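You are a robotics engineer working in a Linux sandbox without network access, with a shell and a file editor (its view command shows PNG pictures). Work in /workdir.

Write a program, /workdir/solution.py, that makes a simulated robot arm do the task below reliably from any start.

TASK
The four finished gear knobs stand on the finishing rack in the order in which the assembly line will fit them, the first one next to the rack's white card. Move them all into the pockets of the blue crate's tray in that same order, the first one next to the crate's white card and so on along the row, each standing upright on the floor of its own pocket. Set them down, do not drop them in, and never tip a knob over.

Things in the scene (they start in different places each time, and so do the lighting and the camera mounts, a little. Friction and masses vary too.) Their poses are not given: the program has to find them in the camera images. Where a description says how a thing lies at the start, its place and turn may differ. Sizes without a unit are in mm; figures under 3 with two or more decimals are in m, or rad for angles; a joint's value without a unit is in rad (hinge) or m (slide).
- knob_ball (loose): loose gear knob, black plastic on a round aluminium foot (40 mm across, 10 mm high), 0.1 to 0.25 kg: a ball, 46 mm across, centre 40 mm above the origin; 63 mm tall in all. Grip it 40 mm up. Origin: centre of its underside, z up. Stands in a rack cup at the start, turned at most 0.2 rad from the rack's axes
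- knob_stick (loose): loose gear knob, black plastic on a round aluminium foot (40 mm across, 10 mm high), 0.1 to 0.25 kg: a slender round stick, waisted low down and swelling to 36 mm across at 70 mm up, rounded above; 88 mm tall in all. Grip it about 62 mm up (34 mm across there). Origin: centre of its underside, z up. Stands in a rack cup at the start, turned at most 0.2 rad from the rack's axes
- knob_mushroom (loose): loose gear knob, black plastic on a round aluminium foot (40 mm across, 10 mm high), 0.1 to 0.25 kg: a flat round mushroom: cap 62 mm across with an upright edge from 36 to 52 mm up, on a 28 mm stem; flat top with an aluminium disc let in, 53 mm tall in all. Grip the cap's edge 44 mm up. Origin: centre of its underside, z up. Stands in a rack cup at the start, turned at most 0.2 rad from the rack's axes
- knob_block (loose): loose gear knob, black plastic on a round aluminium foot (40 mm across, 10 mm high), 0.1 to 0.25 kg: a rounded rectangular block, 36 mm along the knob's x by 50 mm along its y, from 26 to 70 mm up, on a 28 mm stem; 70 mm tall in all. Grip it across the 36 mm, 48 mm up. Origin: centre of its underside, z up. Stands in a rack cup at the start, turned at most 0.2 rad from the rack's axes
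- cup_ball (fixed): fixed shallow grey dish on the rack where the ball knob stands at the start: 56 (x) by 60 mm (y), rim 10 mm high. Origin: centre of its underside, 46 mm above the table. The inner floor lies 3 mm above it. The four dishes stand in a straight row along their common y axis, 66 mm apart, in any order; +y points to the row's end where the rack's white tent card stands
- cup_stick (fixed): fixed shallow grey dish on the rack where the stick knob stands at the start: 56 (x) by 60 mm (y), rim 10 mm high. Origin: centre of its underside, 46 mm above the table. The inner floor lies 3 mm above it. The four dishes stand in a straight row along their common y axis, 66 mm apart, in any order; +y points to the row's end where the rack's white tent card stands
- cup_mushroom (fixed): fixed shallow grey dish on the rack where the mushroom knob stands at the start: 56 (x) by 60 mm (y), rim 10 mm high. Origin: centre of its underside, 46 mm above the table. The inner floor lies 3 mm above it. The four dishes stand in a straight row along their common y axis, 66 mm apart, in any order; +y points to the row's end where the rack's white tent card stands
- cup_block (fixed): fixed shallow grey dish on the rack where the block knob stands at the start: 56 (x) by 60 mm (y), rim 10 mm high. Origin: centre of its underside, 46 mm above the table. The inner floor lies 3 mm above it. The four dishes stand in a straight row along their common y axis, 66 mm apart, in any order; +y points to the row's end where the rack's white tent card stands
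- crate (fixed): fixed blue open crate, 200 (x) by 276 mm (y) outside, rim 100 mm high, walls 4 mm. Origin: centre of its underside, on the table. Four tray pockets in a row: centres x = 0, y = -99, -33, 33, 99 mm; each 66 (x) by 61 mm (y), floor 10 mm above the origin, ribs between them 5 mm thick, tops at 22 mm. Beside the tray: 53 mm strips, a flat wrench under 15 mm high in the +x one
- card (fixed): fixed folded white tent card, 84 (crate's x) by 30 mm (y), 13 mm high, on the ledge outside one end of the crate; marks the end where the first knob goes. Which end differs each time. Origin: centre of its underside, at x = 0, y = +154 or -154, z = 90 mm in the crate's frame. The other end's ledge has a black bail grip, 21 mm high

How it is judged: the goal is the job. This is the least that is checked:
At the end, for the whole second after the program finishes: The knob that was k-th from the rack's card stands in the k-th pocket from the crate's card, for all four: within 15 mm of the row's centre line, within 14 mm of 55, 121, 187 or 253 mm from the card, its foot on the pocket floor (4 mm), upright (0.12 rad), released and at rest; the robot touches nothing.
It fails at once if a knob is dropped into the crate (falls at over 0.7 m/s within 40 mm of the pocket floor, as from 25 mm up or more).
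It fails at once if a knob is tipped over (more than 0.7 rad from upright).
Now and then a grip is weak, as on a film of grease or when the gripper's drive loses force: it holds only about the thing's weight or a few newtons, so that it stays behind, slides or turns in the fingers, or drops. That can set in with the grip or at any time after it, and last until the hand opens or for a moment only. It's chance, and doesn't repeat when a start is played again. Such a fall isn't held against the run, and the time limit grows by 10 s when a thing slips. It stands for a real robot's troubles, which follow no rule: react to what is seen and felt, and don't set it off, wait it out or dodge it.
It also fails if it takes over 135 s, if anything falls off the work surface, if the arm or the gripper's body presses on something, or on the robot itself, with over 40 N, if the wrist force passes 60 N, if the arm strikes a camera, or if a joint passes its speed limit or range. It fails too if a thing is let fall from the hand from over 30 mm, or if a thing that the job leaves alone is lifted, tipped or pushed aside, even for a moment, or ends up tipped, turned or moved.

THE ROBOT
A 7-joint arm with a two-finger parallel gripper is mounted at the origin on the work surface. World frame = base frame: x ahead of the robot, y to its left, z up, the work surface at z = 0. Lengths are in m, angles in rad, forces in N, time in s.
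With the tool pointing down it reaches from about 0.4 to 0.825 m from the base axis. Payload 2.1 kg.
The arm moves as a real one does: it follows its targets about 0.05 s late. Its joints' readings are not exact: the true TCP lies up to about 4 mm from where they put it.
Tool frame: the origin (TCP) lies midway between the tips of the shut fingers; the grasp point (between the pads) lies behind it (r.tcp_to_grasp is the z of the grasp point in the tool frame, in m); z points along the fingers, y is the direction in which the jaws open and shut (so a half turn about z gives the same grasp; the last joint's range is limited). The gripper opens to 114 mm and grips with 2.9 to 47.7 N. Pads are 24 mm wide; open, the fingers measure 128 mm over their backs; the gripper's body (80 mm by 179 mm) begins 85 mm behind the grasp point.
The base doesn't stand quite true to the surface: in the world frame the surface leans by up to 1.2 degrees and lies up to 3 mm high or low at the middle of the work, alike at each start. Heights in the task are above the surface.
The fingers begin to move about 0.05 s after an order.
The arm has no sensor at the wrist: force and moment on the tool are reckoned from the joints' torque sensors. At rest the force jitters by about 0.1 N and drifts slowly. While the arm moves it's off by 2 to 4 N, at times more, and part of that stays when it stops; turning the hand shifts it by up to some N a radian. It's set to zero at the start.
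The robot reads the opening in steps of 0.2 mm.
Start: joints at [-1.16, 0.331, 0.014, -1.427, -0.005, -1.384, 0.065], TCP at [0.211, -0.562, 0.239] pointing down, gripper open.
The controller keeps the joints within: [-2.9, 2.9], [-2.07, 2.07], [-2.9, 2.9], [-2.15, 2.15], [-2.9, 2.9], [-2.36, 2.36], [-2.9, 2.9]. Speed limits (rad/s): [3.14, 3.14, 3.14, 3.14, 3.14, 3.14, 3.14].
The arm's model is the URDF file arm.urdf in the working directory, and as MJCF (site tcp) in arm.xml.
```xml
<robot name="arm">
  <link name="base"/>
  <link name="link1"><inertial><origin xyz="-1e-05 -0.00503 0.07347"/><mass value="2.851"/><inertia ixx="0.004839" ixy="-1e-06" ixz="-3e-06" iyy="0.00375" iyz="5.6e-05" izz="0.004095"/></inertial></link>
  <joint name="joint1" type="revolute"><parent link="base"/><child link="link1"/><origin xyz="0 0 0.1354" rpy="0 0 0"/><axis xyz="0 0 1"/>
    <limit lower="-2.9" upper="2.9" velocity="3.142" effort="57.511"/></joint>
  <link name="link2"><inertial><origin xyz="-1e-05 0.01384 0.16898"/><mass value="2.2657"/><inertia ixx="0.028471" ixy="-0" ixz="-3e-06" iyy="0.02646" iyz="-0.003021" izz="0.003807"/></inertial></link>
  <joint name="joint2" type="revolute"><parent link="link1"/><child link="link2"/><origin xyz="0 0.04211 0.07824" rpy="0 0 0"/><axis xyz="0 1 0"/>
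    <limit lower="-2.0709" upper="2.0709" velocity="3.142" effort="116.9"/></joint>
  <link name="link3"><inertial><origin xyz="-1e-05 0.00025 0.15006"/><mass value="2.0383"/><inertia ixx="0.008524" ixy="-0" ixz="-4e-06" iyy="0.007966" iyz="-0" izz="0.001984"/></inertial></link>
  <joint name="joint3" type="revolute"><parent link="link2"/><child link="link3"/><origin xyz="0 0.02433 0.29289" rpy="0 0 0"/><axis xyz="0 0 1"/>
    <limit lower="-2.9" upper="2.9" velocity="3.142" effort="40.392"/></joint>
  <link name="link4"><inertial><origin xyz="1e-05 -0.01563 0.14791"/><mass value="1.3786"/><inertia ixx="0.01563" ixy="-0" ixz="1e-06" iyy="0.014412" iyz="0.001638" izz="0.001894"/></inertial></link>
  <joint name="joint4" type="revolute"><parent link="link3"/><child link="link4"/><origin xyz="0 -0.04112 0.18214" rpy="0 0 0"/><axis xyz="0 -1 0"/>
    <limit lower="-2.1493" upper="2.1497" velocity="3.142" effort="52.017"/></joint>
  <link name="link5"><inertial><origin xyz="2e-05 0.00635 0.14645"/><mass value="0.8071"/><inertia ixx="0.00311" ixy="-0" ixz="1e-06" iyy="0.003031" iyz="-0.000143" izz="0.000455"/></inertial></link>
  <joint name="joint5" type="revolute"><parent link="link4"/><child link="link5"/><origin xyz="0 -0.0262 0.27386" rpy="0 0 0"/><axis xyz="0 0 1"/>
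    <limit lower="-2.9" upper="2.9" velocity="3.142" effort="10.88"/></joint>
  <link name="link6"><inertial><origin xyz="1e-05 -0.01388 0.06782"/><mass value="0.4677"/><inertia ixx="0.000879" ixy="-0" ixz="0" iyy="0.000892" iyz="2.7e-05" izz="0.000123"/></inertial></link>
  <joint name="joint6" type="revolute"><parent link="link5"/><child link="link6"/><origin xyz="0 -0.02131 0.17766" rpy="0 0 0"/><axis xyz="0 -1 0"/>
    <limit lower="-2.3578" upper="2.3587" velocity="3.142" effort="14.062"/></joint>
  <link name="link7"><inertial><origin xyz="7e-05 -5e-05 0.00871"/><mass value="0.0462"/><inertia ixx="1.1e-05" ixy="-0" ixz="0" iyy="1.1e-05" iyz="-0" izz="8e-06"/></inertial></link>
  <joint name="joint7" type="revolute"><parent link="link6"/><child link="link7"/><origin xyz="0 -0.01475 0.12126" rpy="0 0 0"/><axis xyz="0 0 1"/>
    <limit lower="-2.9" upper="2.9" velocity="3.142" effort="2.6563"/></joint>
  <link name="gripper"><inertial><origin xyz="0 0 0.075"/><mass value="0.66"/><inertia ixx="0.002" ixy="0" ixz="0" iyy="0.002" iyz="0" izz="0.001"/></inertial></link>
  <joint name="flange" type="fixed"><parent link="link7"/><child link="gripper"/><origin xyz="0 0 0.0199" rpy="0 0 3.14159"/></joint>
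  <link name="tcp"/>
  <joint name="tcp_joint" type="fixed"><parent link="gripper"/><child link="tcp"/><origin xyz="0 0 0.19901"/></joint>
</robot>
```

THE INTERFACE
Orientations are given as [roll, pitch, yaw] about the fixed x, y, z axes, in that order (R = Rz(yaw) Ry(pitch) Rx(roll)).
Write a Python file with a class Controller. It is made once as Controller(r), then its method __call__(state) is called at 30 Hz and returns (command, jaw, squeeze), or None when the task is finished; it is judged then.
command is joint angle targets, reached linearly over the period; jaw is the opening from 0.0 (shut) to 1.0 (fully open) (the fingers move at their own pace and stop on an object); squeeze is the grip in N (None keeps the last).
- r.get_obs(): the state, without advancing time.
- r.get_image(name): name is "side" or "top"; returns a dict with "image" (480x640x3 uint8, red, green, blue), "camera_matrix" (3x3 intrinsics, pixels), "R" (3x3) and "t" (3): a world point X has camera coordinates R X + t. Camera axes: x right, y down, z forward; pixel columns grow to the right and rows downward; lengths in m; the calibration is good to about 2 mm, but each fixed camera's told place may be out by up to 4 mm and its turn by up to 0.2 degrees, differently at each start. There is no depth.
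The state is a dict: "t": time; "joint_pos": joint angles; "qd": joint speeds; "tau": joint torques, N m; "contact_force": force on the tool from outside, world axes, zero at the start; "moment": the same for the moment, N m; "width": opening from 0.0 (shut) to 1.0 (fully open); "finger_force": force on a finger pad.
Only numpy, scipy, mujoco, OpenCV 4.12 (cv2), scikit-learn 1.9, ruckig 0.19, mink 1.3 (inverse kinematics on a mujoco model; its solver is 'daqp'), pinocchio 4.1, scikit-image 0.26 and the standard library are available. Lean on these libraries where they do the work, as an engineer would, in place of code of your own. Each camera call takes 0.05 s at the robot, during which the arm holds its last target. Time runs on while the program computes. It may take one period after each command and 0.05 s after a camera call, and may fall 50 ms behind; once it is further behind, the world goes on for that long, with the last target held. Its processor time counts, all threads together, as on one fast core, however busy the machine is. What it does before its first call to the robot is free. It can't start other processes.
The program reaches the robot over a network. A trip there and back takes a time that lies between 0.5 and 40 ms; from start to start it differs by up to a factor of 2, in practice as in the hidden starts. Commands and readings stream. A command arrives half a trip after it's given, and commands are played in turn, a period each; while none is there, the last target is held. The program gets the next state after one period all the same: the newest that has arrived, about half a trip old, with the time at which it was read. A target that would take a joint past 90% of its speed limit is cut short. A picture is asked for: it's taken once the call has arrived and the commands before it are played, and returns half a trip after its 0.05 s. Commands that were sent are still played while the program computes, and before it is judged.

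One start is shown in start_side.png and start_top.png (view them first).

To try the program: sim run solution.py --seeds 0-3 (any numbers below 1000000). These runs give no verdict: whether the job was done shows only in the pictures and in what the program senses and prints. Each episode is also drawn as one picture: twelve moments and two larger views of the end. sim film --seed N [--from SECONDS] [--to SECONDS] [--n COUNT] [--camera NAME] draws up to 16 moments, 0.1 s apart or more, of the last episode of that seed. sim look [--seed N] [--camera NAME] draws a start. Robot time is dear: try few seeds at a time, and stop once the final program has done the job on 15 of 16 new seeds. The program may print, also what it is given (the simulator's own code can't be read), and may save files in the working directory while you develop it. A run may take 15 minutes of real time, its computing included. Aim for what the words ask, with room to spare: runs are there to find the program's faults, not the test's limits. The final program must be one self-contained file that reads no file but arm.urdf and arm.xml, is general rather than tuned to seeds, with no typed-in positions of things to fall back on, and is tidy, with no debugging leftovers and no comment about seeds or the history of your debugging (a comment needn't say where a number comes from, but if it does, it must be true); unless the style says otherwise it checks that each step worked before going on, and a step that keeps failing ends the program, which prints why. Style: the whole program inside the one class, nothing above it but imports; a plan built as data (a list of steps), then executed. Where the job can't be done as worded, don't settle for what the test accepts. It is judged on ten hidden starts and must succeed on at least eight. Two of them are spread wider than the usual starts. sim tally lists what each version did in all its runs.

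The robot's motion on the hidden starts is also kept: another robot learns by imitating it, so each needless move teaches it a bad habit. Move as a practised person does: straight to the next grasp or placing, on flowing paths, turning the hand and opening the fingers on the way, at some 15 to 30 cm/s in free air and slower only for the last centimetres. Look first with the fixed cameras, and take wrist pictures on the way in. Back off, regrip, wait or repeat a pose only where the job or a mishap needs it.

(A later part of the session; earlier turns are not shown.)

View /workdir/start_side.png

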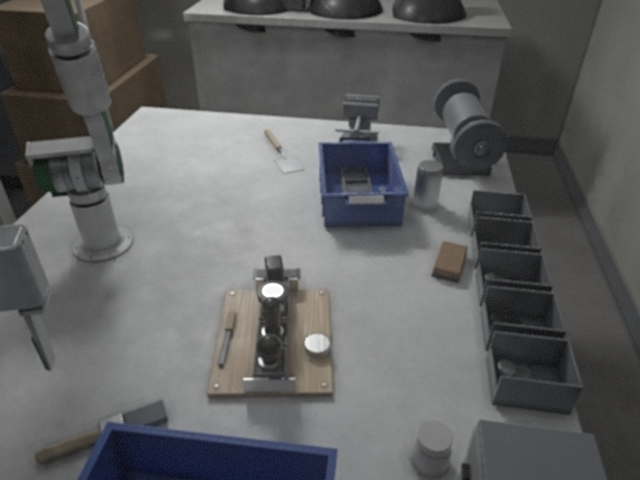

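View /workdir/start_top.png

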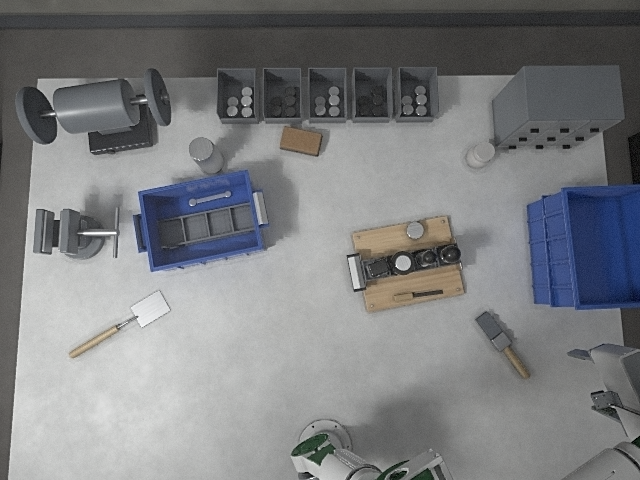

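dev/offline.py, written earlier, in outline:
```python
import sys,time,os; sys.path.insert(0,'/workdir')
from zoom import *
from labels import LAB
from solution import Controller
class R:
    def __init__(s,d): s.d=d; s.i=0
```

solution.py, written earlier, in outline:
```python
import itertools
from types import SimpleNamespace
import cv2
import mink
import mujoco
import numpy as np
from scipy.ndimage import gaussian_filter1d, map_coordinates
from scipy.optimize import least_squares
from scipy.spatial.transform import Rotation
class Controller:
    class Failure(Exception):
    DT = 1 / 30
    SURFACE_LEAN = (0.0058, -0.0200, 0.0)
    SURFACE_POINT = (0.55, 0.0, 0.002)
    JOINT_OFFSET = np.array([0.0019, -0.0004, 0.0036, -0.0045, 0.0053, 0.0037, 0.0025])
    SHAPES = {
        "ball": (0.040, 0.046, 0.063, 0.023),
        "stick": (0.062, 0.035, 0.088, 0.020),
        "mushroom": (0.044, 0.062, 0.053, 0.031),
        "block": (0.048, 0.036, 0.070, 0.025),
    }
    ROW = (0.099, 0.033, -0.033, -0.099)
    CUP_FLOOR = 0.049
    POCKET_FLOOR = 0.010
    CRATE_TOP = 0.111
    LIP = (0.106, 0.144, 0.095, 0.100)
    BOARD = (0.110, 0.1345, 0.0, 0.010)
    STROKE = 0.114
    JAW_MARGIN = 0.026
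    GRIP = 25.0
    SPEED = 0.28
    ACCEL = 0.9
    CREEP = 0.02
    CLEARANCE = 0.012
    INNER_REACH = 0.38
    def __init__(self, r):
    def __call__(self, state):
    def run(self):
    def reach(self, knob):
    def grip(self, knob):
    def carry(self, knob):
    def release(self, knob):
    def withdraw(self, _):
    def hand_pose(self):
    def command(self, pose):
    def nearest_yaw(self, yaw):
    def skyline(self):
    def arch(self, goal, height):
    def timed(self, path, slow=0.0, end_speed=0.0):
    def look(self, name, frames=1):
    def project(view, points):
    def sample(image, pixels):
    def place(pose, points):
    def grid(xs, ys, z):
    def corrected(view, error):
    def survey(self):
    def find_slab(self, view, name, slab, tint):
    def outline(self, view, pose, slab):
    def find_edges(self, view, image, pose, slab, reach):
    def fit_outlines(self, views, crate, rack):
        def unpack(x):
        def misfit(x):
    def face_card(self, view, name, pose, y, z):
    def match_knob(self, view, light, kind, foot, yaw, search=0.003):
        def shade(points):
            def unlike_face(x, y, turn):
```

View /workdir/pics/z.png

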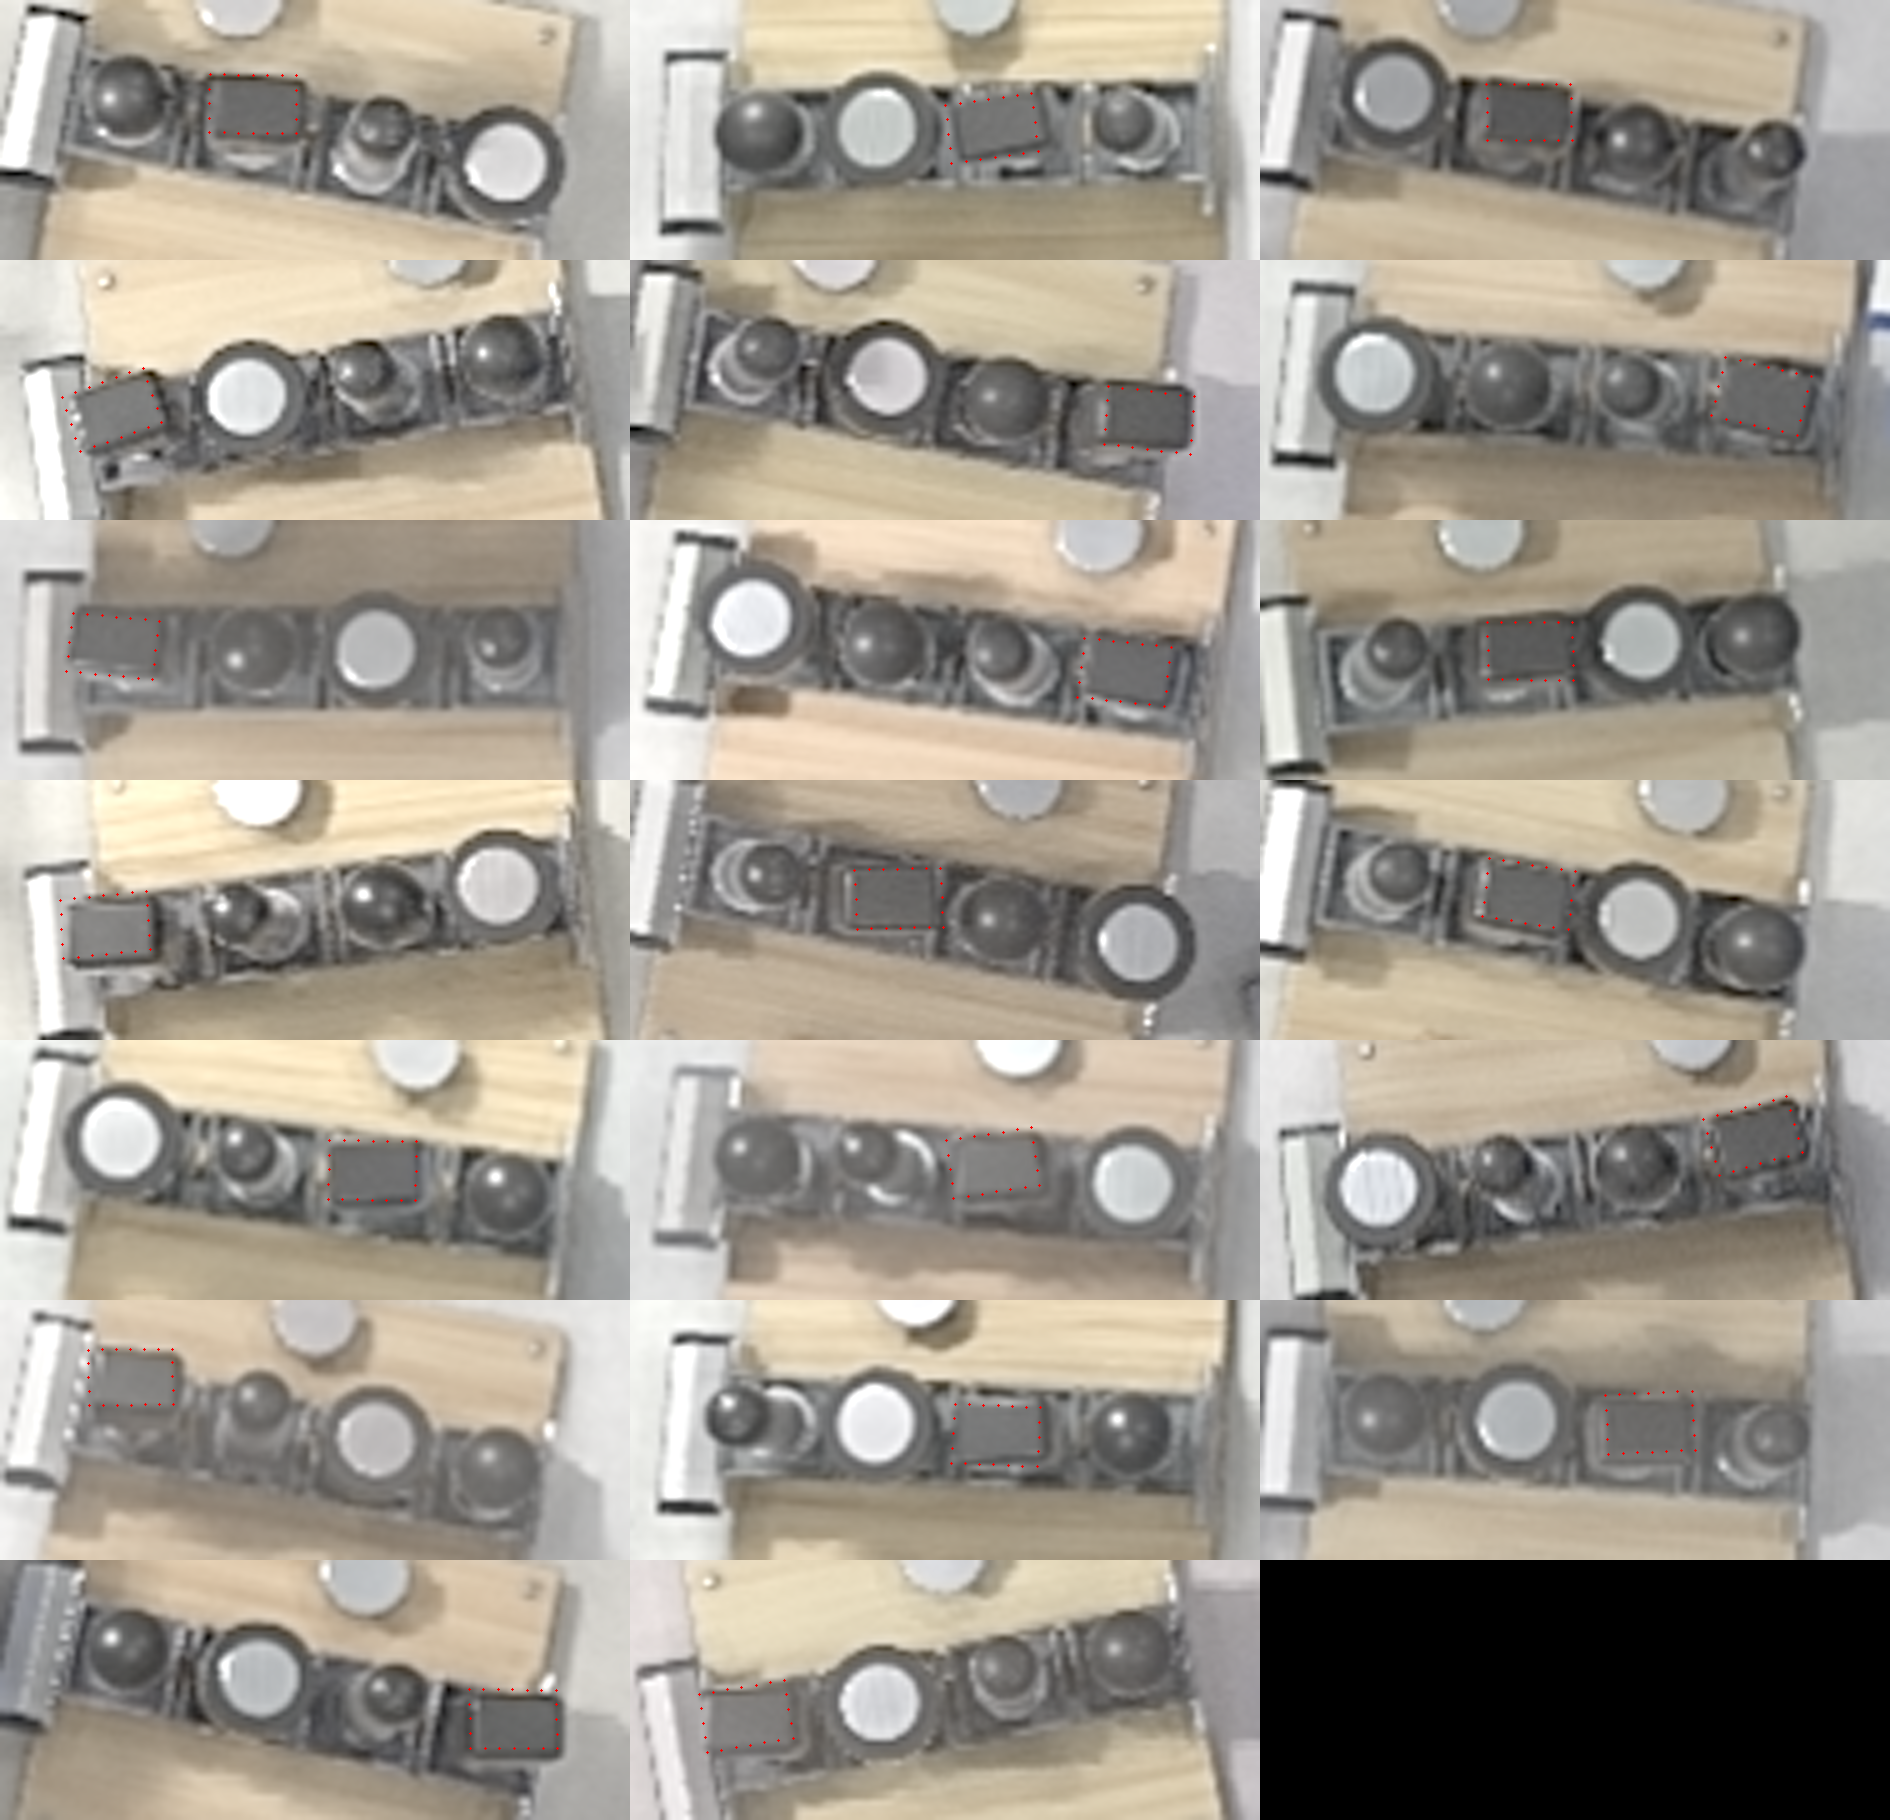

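```bash
cd /workdir; cat > dev/wrap.txt <<'E'

import pickle as _pk, time as _tm
_Base=Controller
class _R:
    def __init__(s,r,o): s.r=r; s.o=o; s.tcp_to_grasp=r.tcp_to_grasp
    def get_obs(s): return s.r.get_obs()
    def get_image(s,n):
        im=s.r.get_image(n); s.o.shots.append((len(s.o.log),n,im)); return im
class Controller(_Base):
    def __init__(s,r):
        s.log=[]; s.shots=[]; s.step=None; s.last=None; super().__init__(_R(r,s))
    def __call__(s,st):
        try: out=super().__call__(st)
        except Exception:
            import traceback; traceback.print_exc(); out=None
        if PICS and s.step!=s.last and s.step[0] in('grip','release'):
            s.due=len(s.log)+(4 if s.step[0]=='grip' else 14)
        if len(s.log)==getattr(s,'due',-1): s.r.get_image('side'); s.r.get_image('top')
        s.last=s.step
        s.log.append((st,out,s.step,None if s.hand is None else s.hand.copy()))
        if out is None:
            s.r.get_image('side'); s.r.get_image('top')
            n='data/log_%d.pkl'%_tm.time_ns(); print(n)
            _pk.dump(dict(log=s.log,shots=s.shots,**{k:getattr(s,k,None) for k in('crate','rack','knobs','views')}),open(n,'wb'))
        return out
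E
cat > dev/go.sh <<'E'
#!/bin/bash
# usage: go.sh seeds [pics] [extra file]
cd /workdir; (cat solution.py; echo "PICS=${2:-0}"; [ -n "$3" ] && cat $3; cat dev/wrap.txt) > dev/logged.py
sim run dev/logged.py --seeds $1 | tee /tmp/o.txt
python3 - <<'P'
import re,os
for b in open('/tmp/o.txt').read().split('seed ')[1:]:
    m=re.search(r'data/log_\d+.pkl',b)
    if m and os.path.exists(m[0]): os.rename(m[0],'data/L%s.pkl'%b.split(':')[0])
P
E
chmod +x dev/go.sh; time dev/go.sh 0-1 1; python3 -c "import matplotlib"
```

```text
seed 0: ran (33.81 s, 0.09 s of it while the program computed)
  peaks (forces smoothed over 0.04 s; joint_speed as a share of its limit): {'wrist_N': 6.57, 'joint_speed': 0.25}
  printed:
    Order from the card: ball, block, stick, mushroom
    ball 0.04512508367095298 24.99968527816236
    down at 0.008333333333333304
    block 0.036862744407257356 24.179959228877124
    down at 0.008333333333333304
    stick 0.034320486172274095 24.645217069191858
    down at 0.008333333333333373
    mushroom 0.06186161705125946 24.999698996543884
    down at 0.011666666666666652
    data/log_1799221805071082695.pkl
seed 1: ran (34.53 s, 0.07 s of it while the program computed)
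  peaks (forces smoothed over 0.04 s; joint_speed as a share of its limit): {'wrist_N': 11.14, 'joint_speed': 0.27}
  printed:
    Order from the card: ball, mushroom, block, stick
    ball 0.04512508367095298 25.000132452696562
    down at 0.007666666666666634
    mushroom 0.06186161705125946 24.999764263629913
    down at 0.008333333333333304
    block 0.036015324995596266 24.987020194530487
    down at 0.008333333333333304
    stick 0.03453234102518936 24.703970520695293
    down at 0.008333333333333373
    data/log_1799221807632613573.pkl
seed 0 drawn, picture: /workdir/pics/film_22_0.png
seed 1 drawn, picture: /workdir/pics/film_22_1.png
2 run

real	1m4.269s
user	0m0.100s
sys	0m0.014s
Traceback (most recent call last):
  File "<string>", line 1, in <module>
    import matplotlib
ModuleNotFoundError: No module named 'matplotlib'
```

View /workdir/pics/film_22_0.png

```bash
cd /workdir; cat > dev/tr.py <<'E'
import sys,pickle,numpy as np; sys.path.insert(0,'/workdir')
from solution import Controller
from offline import R
np.set_printoptions(linewidth=200,suppress=True,precision=1,floatmode='fixed')
L=pickle.load(open(f'data/L{sys.argv[1]}.pkl','rb')); c=Controller(R(None))
a,b,st=map(int,sys.argv[2:5])
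for i in range(a,min(b,len(L['log'])),st):
    s,o,step,h=L['log'][i]; c.arm.update(s['joint_pos']-c.JOINT_OFFSET); p=c.hand_pose()
    print(i,'%.2f'%s['t'],step[0],'cmd',h[:3]*1e3,'err',(p-h)[:3]*1e3,'F',s['contact_force'],'w %.1f ff %.1f'%(s['width']*114,s['finger_force']))
E
python3 dev/tr.py 0 0 90 6;python3 dev/tr.py 0 90 135 1; python3 dev/tr.py 0 135 200 4;python3 dev/tr.py 0 200 260 1
```

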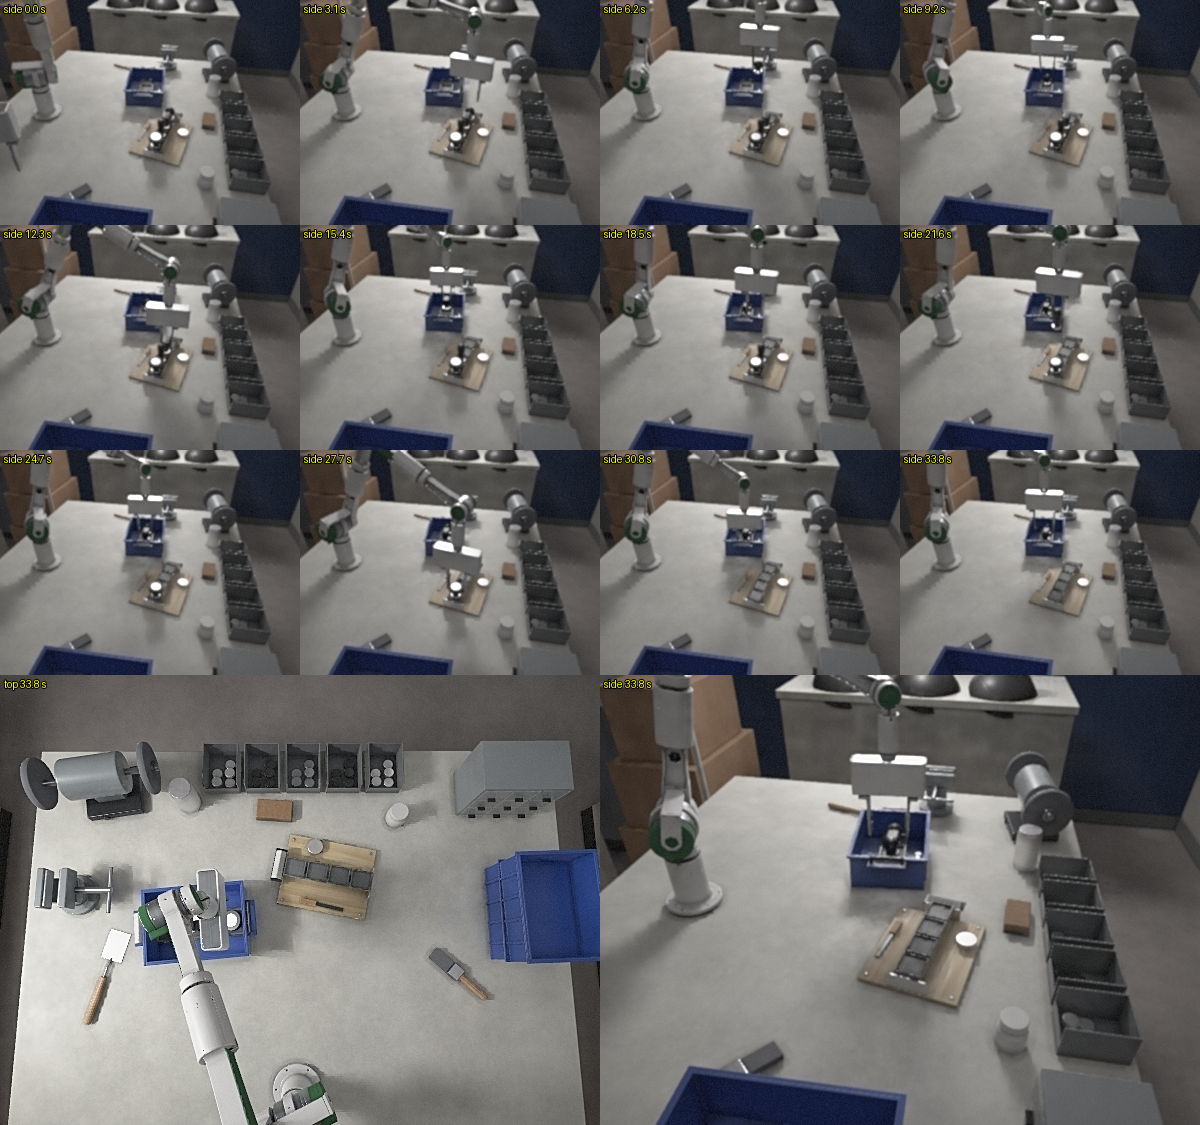

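```text
0 0.00 reach cmd [ 216.1 -560.2  257.9] err [-0.0 -0.0  0.0] F [0.0 0.0 0.0] w 114.0 ff 0.0
6 0.46 reach cmd [ 221.2 -553.3  257.4] err [-1.7 -4.8 -0.4] F [-1.7 -1.3 -0.5] w 114.0 ff 0.0
12 0.66 reach cmd [ 245.5 -520.4  255.0] err [-17.8 -18.9   1.2] F [-1.5 -0.4  0.1] w 114.0 ff 0.0
18 0.86 reach cmd [ 278.3 -475.9  251.5] err [-12.3 -18.3   1.6] F [ 0.8 -0.8 -0.5] w 114.0 ff 0.0
24 1.06 reach cmd [ 311.3 -431.2  247.6] err [-12.3 -18.0   1.9] F [-0.0  0.2 -0.2] w 114.0 ff 0.0
30 1.26 reach cmd [ 344.2 -386.6  243.5] err [-12.4 -17.9   2.1] F [ 0.0 -0.4  0.6] w 114.0 ff 0.0
36 1.46 reach cmd [ 377.1 -342.0  239.0] err [-12.6 -17.8   2.3] F [ 0.5 -0.9 -0.4] w 113.3 ff 0.0
42 1.66 reach cmd [ 410.0 -297.4  234.1] err [-12.8 -17.7   2.5] F [-0.3  0.7 -1.4] w 106.6 ff 0.0
48 1.86 reach cmd [ 442.9 -252.9  228.8] err [-13.0 -17.4   4.1] F [ 0.1 -0.3 -0.1] w 99.1 ff 0.0
54 2.06 reach cmd [ 475.7 -208.4  222.9] err [-15.6 -16.2   3.0] F [-0.3 -1.0 -1.1] w 91.7 ff 0.0
60 2.26 reach cmd [ 508.5 -163.9  216.3] err [-16.9 -16.1   3.2] F [-0.4 -0.6 -0.4] w 84.3 ff 0.0
66 2.46 reach cmd [ 541.2 -119.6  208.7] err [-17.1 -16.4   3.8] F [ 0.6 -0.5 -0.6] w 76.9 ff 0.0
72 2.66 reach cmd [573.8 -75.5 199.5] err [-17.2 -16.5   4.7] F [-0.1 -0.7 -0.4] w 72.2 ff 0.0
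78 2.86 reach cmd [606.0 -31.8 187.3] err [-17.0 -16.4   6.4] F [ 0.0 -0.5 -0.2] w 72.0 ff 0.0
84 3.06 reach cmd [631.9   3.4 168.2] err [-11.0  -9.6   9.9] F [ 3.2 -0.2 -0.8] w 72.0 ff 0.0
90 3.26 reach cmd [634.3   6.5 127.4] err [ 1.1  2.7 22.7] F [ 1.2 -0.3  0.7] w 72.0 ff 0.0
91 3.29 reach cmd [634.3   6.5 120.6] err [ 1.2  2.1 22.1] F [ 0.8 -0.8 -0.1] w 72.0 ff 0.0
92 3.33 reach cmd [634.3   6.5 114.7] err [ 1.1  1.7 20.2] F [ 1.1 -1.0 -0.4] w 72.0 ff 0.0
93 3.36 reach cmd [634.3   6.5 109.8] err [ 0.8  1.4 17.6] F [-0.0 -1.7 -0.6] w 72.0 ff 0.0
94 3.39 reach cmd [634.3   6.5 105.8] err [ 0.4  1.2 14.9] F [ 0.4 -0.7 -0.7] w 72.0 ff 0.0
95 3.42 reach cmd [634.3   6.5 102.6] err [ 0.1  1.0 12.4] F [ 0.8 -1.3 -1.3] w 72.0 ff 0.0
96 3.46 reach cmd [634.3   6.5  99.7] err [-0.3  0.8 10.6] F [0.3 0.3 0.4] w 72.0 ff 0.0
97 3.49 reach cmd [634.3   6.5  97.0] err [-0.7  0.6  9.5] F [-0.2 -0.0 -0.3] w 72.0 ff 0.0
98 3.52 reach cmd [634.3   6.5  94.5] err [-1.0  0.4  8.7] F [ 0.8  0.0 -0.5] w 72.0 ff 0.0
99 3.56 reach cmd [634.3   6.5  92.4] err [-1.2  0.2  8.0] F [ 0.7 -0.9 -0.6] w 72.0 ff 0.0
100 3.59 reach cmd [634.3   6.5  90.8] err [-1.0  0.1  6.9] F [ 1.2 -0.2 -0.8] w 72.0 ff 0.0
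101 3.62 reach cmd [634.3   6.5  89.8] err [-0.6  0.0  5.4] F [ 1.0 -1.8 -1.2] w 72.0 ff 0.0
102 3.66 reach cmd [634.3   6.5  89.2] err [-0.5 -0.1  3.7] F [ 1.3 -1.3 -1.1] w 72.0 ff 0.0
103 3.69 reach cmd [634.3   6.5  89.1] err [-0.4 -0.2  2.3] F [ 0.6 -0.5 -1.0] w 72.0 ff 0.0
104 3.73 reach cmd [634.3   6.5  89.0] err [-0.5 -0.2  1.3] F [ 0.8 -0.8 -1.2] w 72.0 ff 0.0
105 3.76 grip cmd [634.3   6.5  89.0] err [-0.4 -0.3  0.8] F [ 0.8 -0.4 -1.1] w 72.0 ff 0.0
106 3.79 grip cmd [634.3   6.5  89.0] err [-0.3 -0.4  0.6] F [ 0.9 -0.8 -0.7] w 72.0 ff 0.0
107 3.83 grip cmd [634.3   6.5  89.0] err [-0.1 -0.5  0.6] F [ 1.0 -1.0 -0.6] w 71.8 ff 0.0
108 3.86 grip cmd [634.3   6.5  89.0] err [-0.1 -0.5  0.6] F [ 0.8 -1.1 -0.4] w 69.7 ff 0.0
109 3.89 grip cmd [634.3   6.5  89.0] err [-0.1 -0.5  0.5] F [ 0.9 -1.0 -0.5] w 66.5 ff 0.0
110 4.04 grip cmd [634.3   6.5  89.0] err [ 0.0 -0.2  0.3] F [ 0.6 -0.4 -0.3] w 47.2 ff 0.0
111 4.08 grip cmd [634.3   6.5  89.0] err [ 0.1 -0.2  0.3] F [ 0.5 -0.4  0.1] w 45.1 ff 25.0
112 4.11 grip cmd [634.3   6.5  89.0] err [ 0.1 -0.2  0.3] F [ 0.6 -0.4  0.1] w 45.1 ff 25.0
113 4.14 grip cmd [634.3   6.5  89.0] err [ 0.1 -0.2  0.3] F [ 0.5 -0.5  0.2] w 45.1 ff 25.0
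114 4.17 grip cmd [634.3   6.5  89.0] err [ 0.1 -0.2  0.3] F [ 0.6 -0.4  0.4] w 45.1 ff 25.0
115 4.21 grip cmd [634.3   6.5  89.0] err [ 0.1 -0.2  0.3] F [ 0.6 -0.4  0.4] w 45.1 ff 25.0
116 4.24 grip cmd [634.3   6.5  89.0] err [ 0.1 -0.2  0.3] F [ 0.6 -0.4  0.6] w 45.1 ff 25.0
117 4.28 grip cmd [634.3   6.5  89.0] err [ 0.1 -0.2  0.3] F [ 0.7 -0.4  0.7] w 45.1 ff 25.0
118 4.31 grip cmd [634.3   6.5  89.0] err [ 0.1 -0.2  0.3] F [ 0.7 -0.4  0.5] w 45.1 ff 25.0
119 4.34 grip cmd [634.3   6.5  89.0] err [ 0.1 -0.2  0.3] F [ 0.7 -0.4  0.7] w 45.1 ff 25.0
120 4.38 grip cmd [634.3   6.5  89.0] err [ 0.1 -0.2  0.3] F [ 0.7 -0.4  0.8] w 45.1 ff 25.0
121 4.41 grip cmd [634.3   6.5  89.0] err [ 0.1 -0.2  0.3] F [ 0.7 -0.4  0.8] w 45.1 ff 25.0
122 4.44 grip cmd [634.3   6.5  89.0] err [ 0.1 -0.2  0.3] F [ 0.7 -0.4  0.9] w 45.1 ff 25.0
123 4.47 grip cmd [634.3   6.5  89.0] err [ 0.1 -0.2  0.3] F [ 0.7 -0.2  0.9] w 45.1 ff 25.0
124 4.51 grip cmd [634.3   6.5  89.0] err [ 0.1 -0.2  0.3] F [ 0.6 -0.4  1.0] w 45.1 ff 25.0
125 4.54 grip cmd [634.3   6.5  89.0] err [ 0.1 -0.2  0.3] F [ 0.6 -0.3  1.2] w 45.1 ff 25.0
126 4.58 grip cmd [634.3   6.5  89.0] err [ 0.1 -0.2  0.3] F [ 0.6 -0.3  1.2] w 45.1 ff 25.0
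127 4.61 grip cmd [634.3   6.5  89.0] err [ 0.1 -0.2  0.3] F [ 0.5 -0.3  1.3] w 45.1 ff 25.0
128 4.64 grip cmd [634.3   6.5  89.0] err [ 0.1 -0.2  0.3] F [ 0.6 -0.4  1.4] w 45.1 ff 25.0
129 4.67 grip cmd [634.3   6.5  89.0] err [ 0.1 -0.2  0.3] F [ 0.5 -0.2  1.3] w 45.1 ff 25.0
130 4.71 carry cmd [634.3   6.5  89.0] err [ 0.1 -0.2  0.3] F [ 0.5 -0.3  1.5] w 45.1 ff 25.0
131 4.74 carry cmd [634.3   6.5  89.1] err [ 0.1 -0.2  0.2] F [ 0.4 -0.3  1.6] w 45.1 ff 25.0
132 4.78 carry cmd [634.3   6.5  89.5] err [ 0.1 -0.2 -0.2] F [ 0.4 -0.4  1.6] w 45.1 ff 25.0
133 4.81 carry cmd [634.3   6.5  90.3] err [ 0.1 -0.2 -1.0] F [ 0.4 -0.4  1.6] w 45.1 ff 25.0
134 4.84 carry cmd [634.3   6.5  91.8] err [ 0.1 -0.2 -2.6] F [ 0.4 -0.2  1.6] w 45.1 ff 25.0
135 4.88 carry cmd [634.3   6.5  94.3] err [ 0.1 -0.2 -5.0] F [ 0.6 -0.3  1.4] w 45.1 ff 25.0
139 5.01 carry cmd [634.3   6.5 114.2] err [ -3.9  -0.3 -20.9] F [-1.8 -0.8 -5.2] w 45.1 ff 25.0
143 5.14 carry cmd [634.3   6.5 148.1] err [ -2.4  -0.4 -28.5] F [ 0.9 -1.8 -3.8] w 45.1 ff 25.0
147 5.28 carry cmd [634.3   6.5 182.6] err [ -1.1   0.3 -26.1] F [ 0.7 -0.7 -2.5] w 45.1 ff 25.0
151 5.41 carry cmd [629.6  16.6 204.8] err [  4.2  -8.8 -16.5] F [ 1.7 -1.1 -1.0] w 45.1 ff 25.0
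155 5.54 carry cmd [616.4  45.4 217.6] err [  7.6 -29.0  -9.3] F [ 1.3 -4.0 -2.2] w 45.1 ff 25.0
159 5.67 carry cmd [601.3  78.4 225.2] err [ 12.1 -21.3  -4.8] F [ 1.4  0.5 -2.3] w 45.1 ff 25.0
163 5.81 carry cmd [585.9 111.9 229.8] err [ 10.8 -19.5  -3.0] F [ 0.5  0.5 -2.5] w 45.1 ff 25.0
167 5.94 carry cmd [570.5 145.6 232.6] err [ 10.2 -21.0  -1.9] F [ 1.5 -1.8 -2.6] w 45.1 ff 25.0
171 6.08 carry cmd [555.0 179.3 233.8] err [  9.8 -20.2  -1.0] F [ 0.7  0.1 -2.8] w 45.1 ff 25.0
175 6.21 carry cmd [539.6 213.1 233.8] err [  9.3 -20.0  -0.1] F [ 1.0 -1.5 -2.3] w 45.1 ff 25.0
179 6.34 carry cmd [524.1 246.8 232.5] err [  9.1 -19.9   0.7] F [ 1.3 -0.2 -2.2] w 45.1 ff 25.0
183 6.47 carry cmd [508.7 280.5 229.8] err [  9.1 -20.0   2.5] F [ 0.7 -0.1 -1.7] w 45.1 ff 25.0
187 6.61 carry cmd [493.3 314.0 225.1] err [  8.6 -20.5   5.0] F [ 0.2 -0.4 -2.3] w 45.1 ff 25.0
191 6.74 carry cmd [478.2 347.0 217.5] err [  6.9 -21.3   5.7] F [-1.1 -0.2 -1.5] w 45.1 ff 25.0
195 6.88 carry cmd [465.0 375.6 204.6] err [  4.6 -17.8   9.2] F [ 0.0  0.4 -1.4] w 45.1 ff 25.0
199 7.01 carry cmd [460.5 385.4 182.2] err [-1.2  0.7 17.8] F [-0.6 -0.0 -1.6] w 45.1 ff 25.0
200 7.04 carry cmd [460.5 385.4 174.5] err [-0.6  4.5 20.7] F [ 0.4  1.8 -0.5] w 45.1 ff 25.0
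201 7.08 carry cmd [460.5 385.4 165.9] err [-0.9  5.6 23.1] F [ 0.1  1.5 -0.2] w 45.1 ff 25.0
202 7.11 carry cmd [460.5 385.4 156.9] err [-1.1  5.1 24.9] F [-0.6  0.6 -0.9] w 45.1 ff 25.0
203 7.14 carry cmd [460.5 385.4 147.6] err [-1.0  4.1 26.0] F [-0.1  0.3 -1.2] w 45.1 ff 25.0
204 7.17 carry cmd [460.5 385.4 138.3] err [-1.0  3.2 26.5] F [ 0.1  0.5 -1.7] w 45.1 ff 25.0
205 7.21 carry cmd [460.5 385.4 129.0] err [-1.0  2.3 26.6] F [ 0.0  0.1 -2.4] w 45.1 ff 25.0
206 7.24 carry cmd [460.5 385.4 119.6] err [-1.0  1.3 26.5] F [ 0.8 -0.3 -2.8] w 45.1 ff 25.0
207 7.28 carry cmd [460.5 385.4 110.4] err [-0.7  0.8 26.2] F [ 1.2 -1.1 -1.9] w 45.1 ff 25.0
208 7.31 carry cmd [460.5 385.4 101.4] err [-0.8  1.1 25.8] F [ 0.2 -0.6 -2.2] w 45.1 ff 25.0
209 7.34 carry cmd [460.5 385.4  93.0] err [-1.0  1.4 24.8] F [-0.2 -0.2 -1.9] w 45.1 ff 25.0
210 7.38 carry cmd [460.5 385.4  85.5] err [-1.0  1.4 23.2] F [ 0.3 -0.1 -1.7] w 45.1 ff 25.0
211 7.41 carry cmd [460.5 385.4  78.9] err [-1.0  1.4 21.0] F [ 0.2 -0.2 -2.6] w 45.1 ff 25.0
212 7.44 carry cmd [460.5 385.4  73.3] err [-1.1  1.3 18.4] F [ 0.6 -0.8 -3.1] w 45.1 ff 25.0
213 7.47 carry cmd [460.5 385.4  68.6] err [-1.4  1.3 15.7] F [ 0.9 -0.1 -2.6] w 45.1 ff 25.0
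214 7.51 carry cmd [460.5 385.4  64.9] err [-1.5  1.3 13.1] F [ 0.3  1.2 -2.4] w 45.1 ff 25.0
215 7.54 carry cmd [460.5 385.4  61.8] err [-1.6  1.2 10.9] F [ 0.2  0.5 -3.0] w 45.1 ff 25.0
216 7.58 carry cmd [460.5 385.4  59.3] err [-1.6  1.2  9.1] F [ 0.2  0.2 -2.9] w 45.1 ff 25.0
217 7.61 carry cmd [460.5 385.4  57.3] err [-1.4  1.4  7.5] F [ 0.2  0.3 -2.5] w 45.1 ff 25.0
218 7.64 carry cmd [460.5 385.4  55.9] err [-1.2  1.5  6.0] F [ 0.7  0.5 -2.5] w 45.1 ff 25.0
219 7.67 carry cmd [460.5 385.4  55.0] err [-1.0  1.4  4.6] F [ 0.1  0.6 -2.3] w 45.1 ff 25.0
220 7.71 carry cmd [460.5 385.4  54.3] err [-0.8  1.2  3.4] F [ 0.4  0.4 -2.8] w 45.1 ff 25.0
221 7.74 carry cmd [460.5 385.4  53.7] err [-0.7  1.1  2.8] F [ 0.5  0.7 -2.6] w 45.1 ff 25.0
222 7.78 carry cmd [460.5 385.4  53.0] err [-0.5  0.9  2.6] F [ 0.7  0.9 -2.4] w 45.1 ff 25.0
223 7.81 carry cmd [460.5 385.4  52.3] err [-0.3  0.8  2.6] F [ 0.7  0.3 -2.2] w 45.1 ff 25.0
224 7.84 carry cmd [460.5 385.4  51.7] err [-0.1  0.7  2.6] F [ 0.6  0.2 -1.6] w 45.1 ff 25.0
225 7.88 carry cmd [460.5 385.4  51.0] err [0.0 0.6 2.6] F [ 0.8  0.2 -1.5] w 45.1 ff 25.0
226 7.91 carry cmd [460.5 385.4  50.3] err [0.1 0.5 2.6] F [ 1.0  0.2 -1.7] w 45.1 ff 25.0
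227 7.94 carry cmd [460.5 385.4  49.7] err [0.1 0.4 2.5] F [ 0.5 -0.1 -2.2] w 45.1 ff 25.0
228 7.97 carry cmd [460.5 385.4  49.0] err [0.1 0.3 2.4] F [ 0.2 -0.4 -1.8] w 45.1 ff 25.0
229 8.01 carry cmd [460.5 385.4  48.3] err [0.1 0.2 2.3] F [ 0.2 -0.1 -1.5] w 45.1 ff 25.0
230 8.04 release cmd [460.5 385.4  48.3] err [0.2 0.3 2.1] F [-0.3 -0.1  2.8] w 45.1 ff 25.0
231 8.07 release cmd [460.5 385.4  48.3] err [0.2 0.3 2.0] F [-1.0 -0.5  6.8] w 45.1 ff 25.0
232 8.11 release cmd [460.5 385.4  48.3] err [0.3 0.3 2.0] F [-0.9 -1.0  6.4] w 45.3 ff 10.9
233 8.14 release cmd [460.5 385.4  48.3] err [0.8 0.9 1.5] F [0.3 0.5 0.3] w 47.5 ff 0.0
234 8.18 release cmd [460.5 385.4  48.3] err [1.6 1.5 0.9] F [ 0.1  0.0 -0.4] w 50.6 ff 0.0
235 8.21 release cmd [460.5 385.4  48.3] err [2.2 1.8 0.7] F [-0.1 -0.4  0.4] w 54.7 ff 0.0
236 8.24 release cmd [460.5 385.4  48.3] err [2.3 1.6 0.6] F [-0.3 -0.7  0.4] w 58.9 ff 0.0
237 8.28 release cmd [460.5 385.4  48.3] err [2.0 1.4 0.4] F [-0.3 -0.4  0.5] w 63.1 ff 0.0
238 8.31 release cmd [460.5 385.4  48.3] err [1.6 1.1 0.3] F [-0.8 -0.3  0.7] w 67.4 ff 0.0
239 8.34 release cmd [460.5 385.4  48.3] err [1.2 0.7 0.2] F [-0.4 -0.7  1.0] w 69.7 ff 0.0
240 8.38 release cmd [460.5 385.4  48.3] err [0.8 0.2 0.1] F [-0.4 -0.8  0.2] w 70.8 ff 0.0
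241 8.41 release cmd [460.5 385.4  48.3] err [ 0.4 -0.2  0.1] F [-0.7 -0.3  0.2] w 71.4 ff 0.0
242 8.44 release cmd [460.5 385.4  48.3] err [ 0.4 -0.2 -0.0] F [-0.6 -0.2  0.2] w 71.8 ff 0.0
243 8.47 release cmd [460.5 385.4  48.3] err [ 0.4 -0.2 -0.0] F [-0.3 -0.3  0.3] w 71.8 ff 0.0
244 8.51 release cmd [460.5 385.4  48.3] err [ 0.3 -0.2 -0.0] F [-0.3 -0.1  0.2] w 72.0 ff 0.0
245 8.66 reach cmd [460.5 385.4  48.4] err [ 0.4 -0.2 -0.0] F [-0.4 -0.2  0.2] w 72.0 ff 0.0
246 8.69 reach cmd [460.5 385.4  48.5] err [ 0.4 -0.2 -0.1] F [-0.4 -0.2  0.3] w 72.0 ff 0.0
247 8.72 reach cmd [460.5 385.4  48.8] err [ 0.3 -0.2 -0.5] F [-0.3 -0.2  0.3] w 72.0 ff 0.0
248 8.76 reach cmd [460.5 385.4  49.6] err [ 0.3 -0.2 -1.3] F [-0.3 -0.1  0.2] w 72.0 ff 0.0
249 8.79 reach cmd [460.5 385.4  51.2] err [ 0.3 -0.2 -2.9] F [-0.3 -0.2  0.2] w 72.0 ff 0.0
250 8.82 reach cmd [460.5 385.4  53.6] err [ 0.3 -0.3 -5.3] F [-0.3  0.1  0.1] w 72.0 ff 0.0
251 8.86 reach cmd [460.5 385.4  57.1] err [ 0.0 -0.5 -8.7] F [-0.1 -0.0  0.3] w 72.0 ff 0.0
252 8.89 reach cmd [460.5 385.4  61.6] err [ -0.3  -0.8 -12.7] F [-0.3  0.4 -0.8] w 72.0 ff 0.0
253 8.93 reach cmd [460.5 385.4  67.1] err [ -0.8  -1.3 -16.3] F [ 0.4  0.1 -1.0] w 72.0 ff 0.0
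254 8.96 reach cmd [460.5 385.4  73.6] err [ -1.6  -2.1 -19.2] F [-0.6 -1.1 -1.4] w 72.0 ff 0.0
255 8.99 reach cmd [460.5 385.4  81.0] err [ -2.4  -3.0 -21.6] F [ 0.1 -0.1 -0.9] w 72.0 ff 0.0
256 9.03 reach cmd [460.5 385.4  89.3] err [ -2.9  -3.5 -23.7] F [-1.5 -1.7 -1.8] w 72.0 ff 0.0
257 9.06 reach cmd [460.5 385.4  98.2] err [ -2.4  -3.2 -25.5] F [-0.9 -0.2 -1.2] w 72.0 ff 0.0
258 9.09 reach cmd [460.5 385.4 107.5] err [ -2.0  -2.9 -26.7] F [ 0.0  0.3 -1.3] w 72.0 ff 0.0
259 9.12 reach cmd [460.5 385.4 116.8] err [ -1.5  -2.6 -27.3] F [ 0.0  0.4 -0.5] w 72.0 ff 0.0
```

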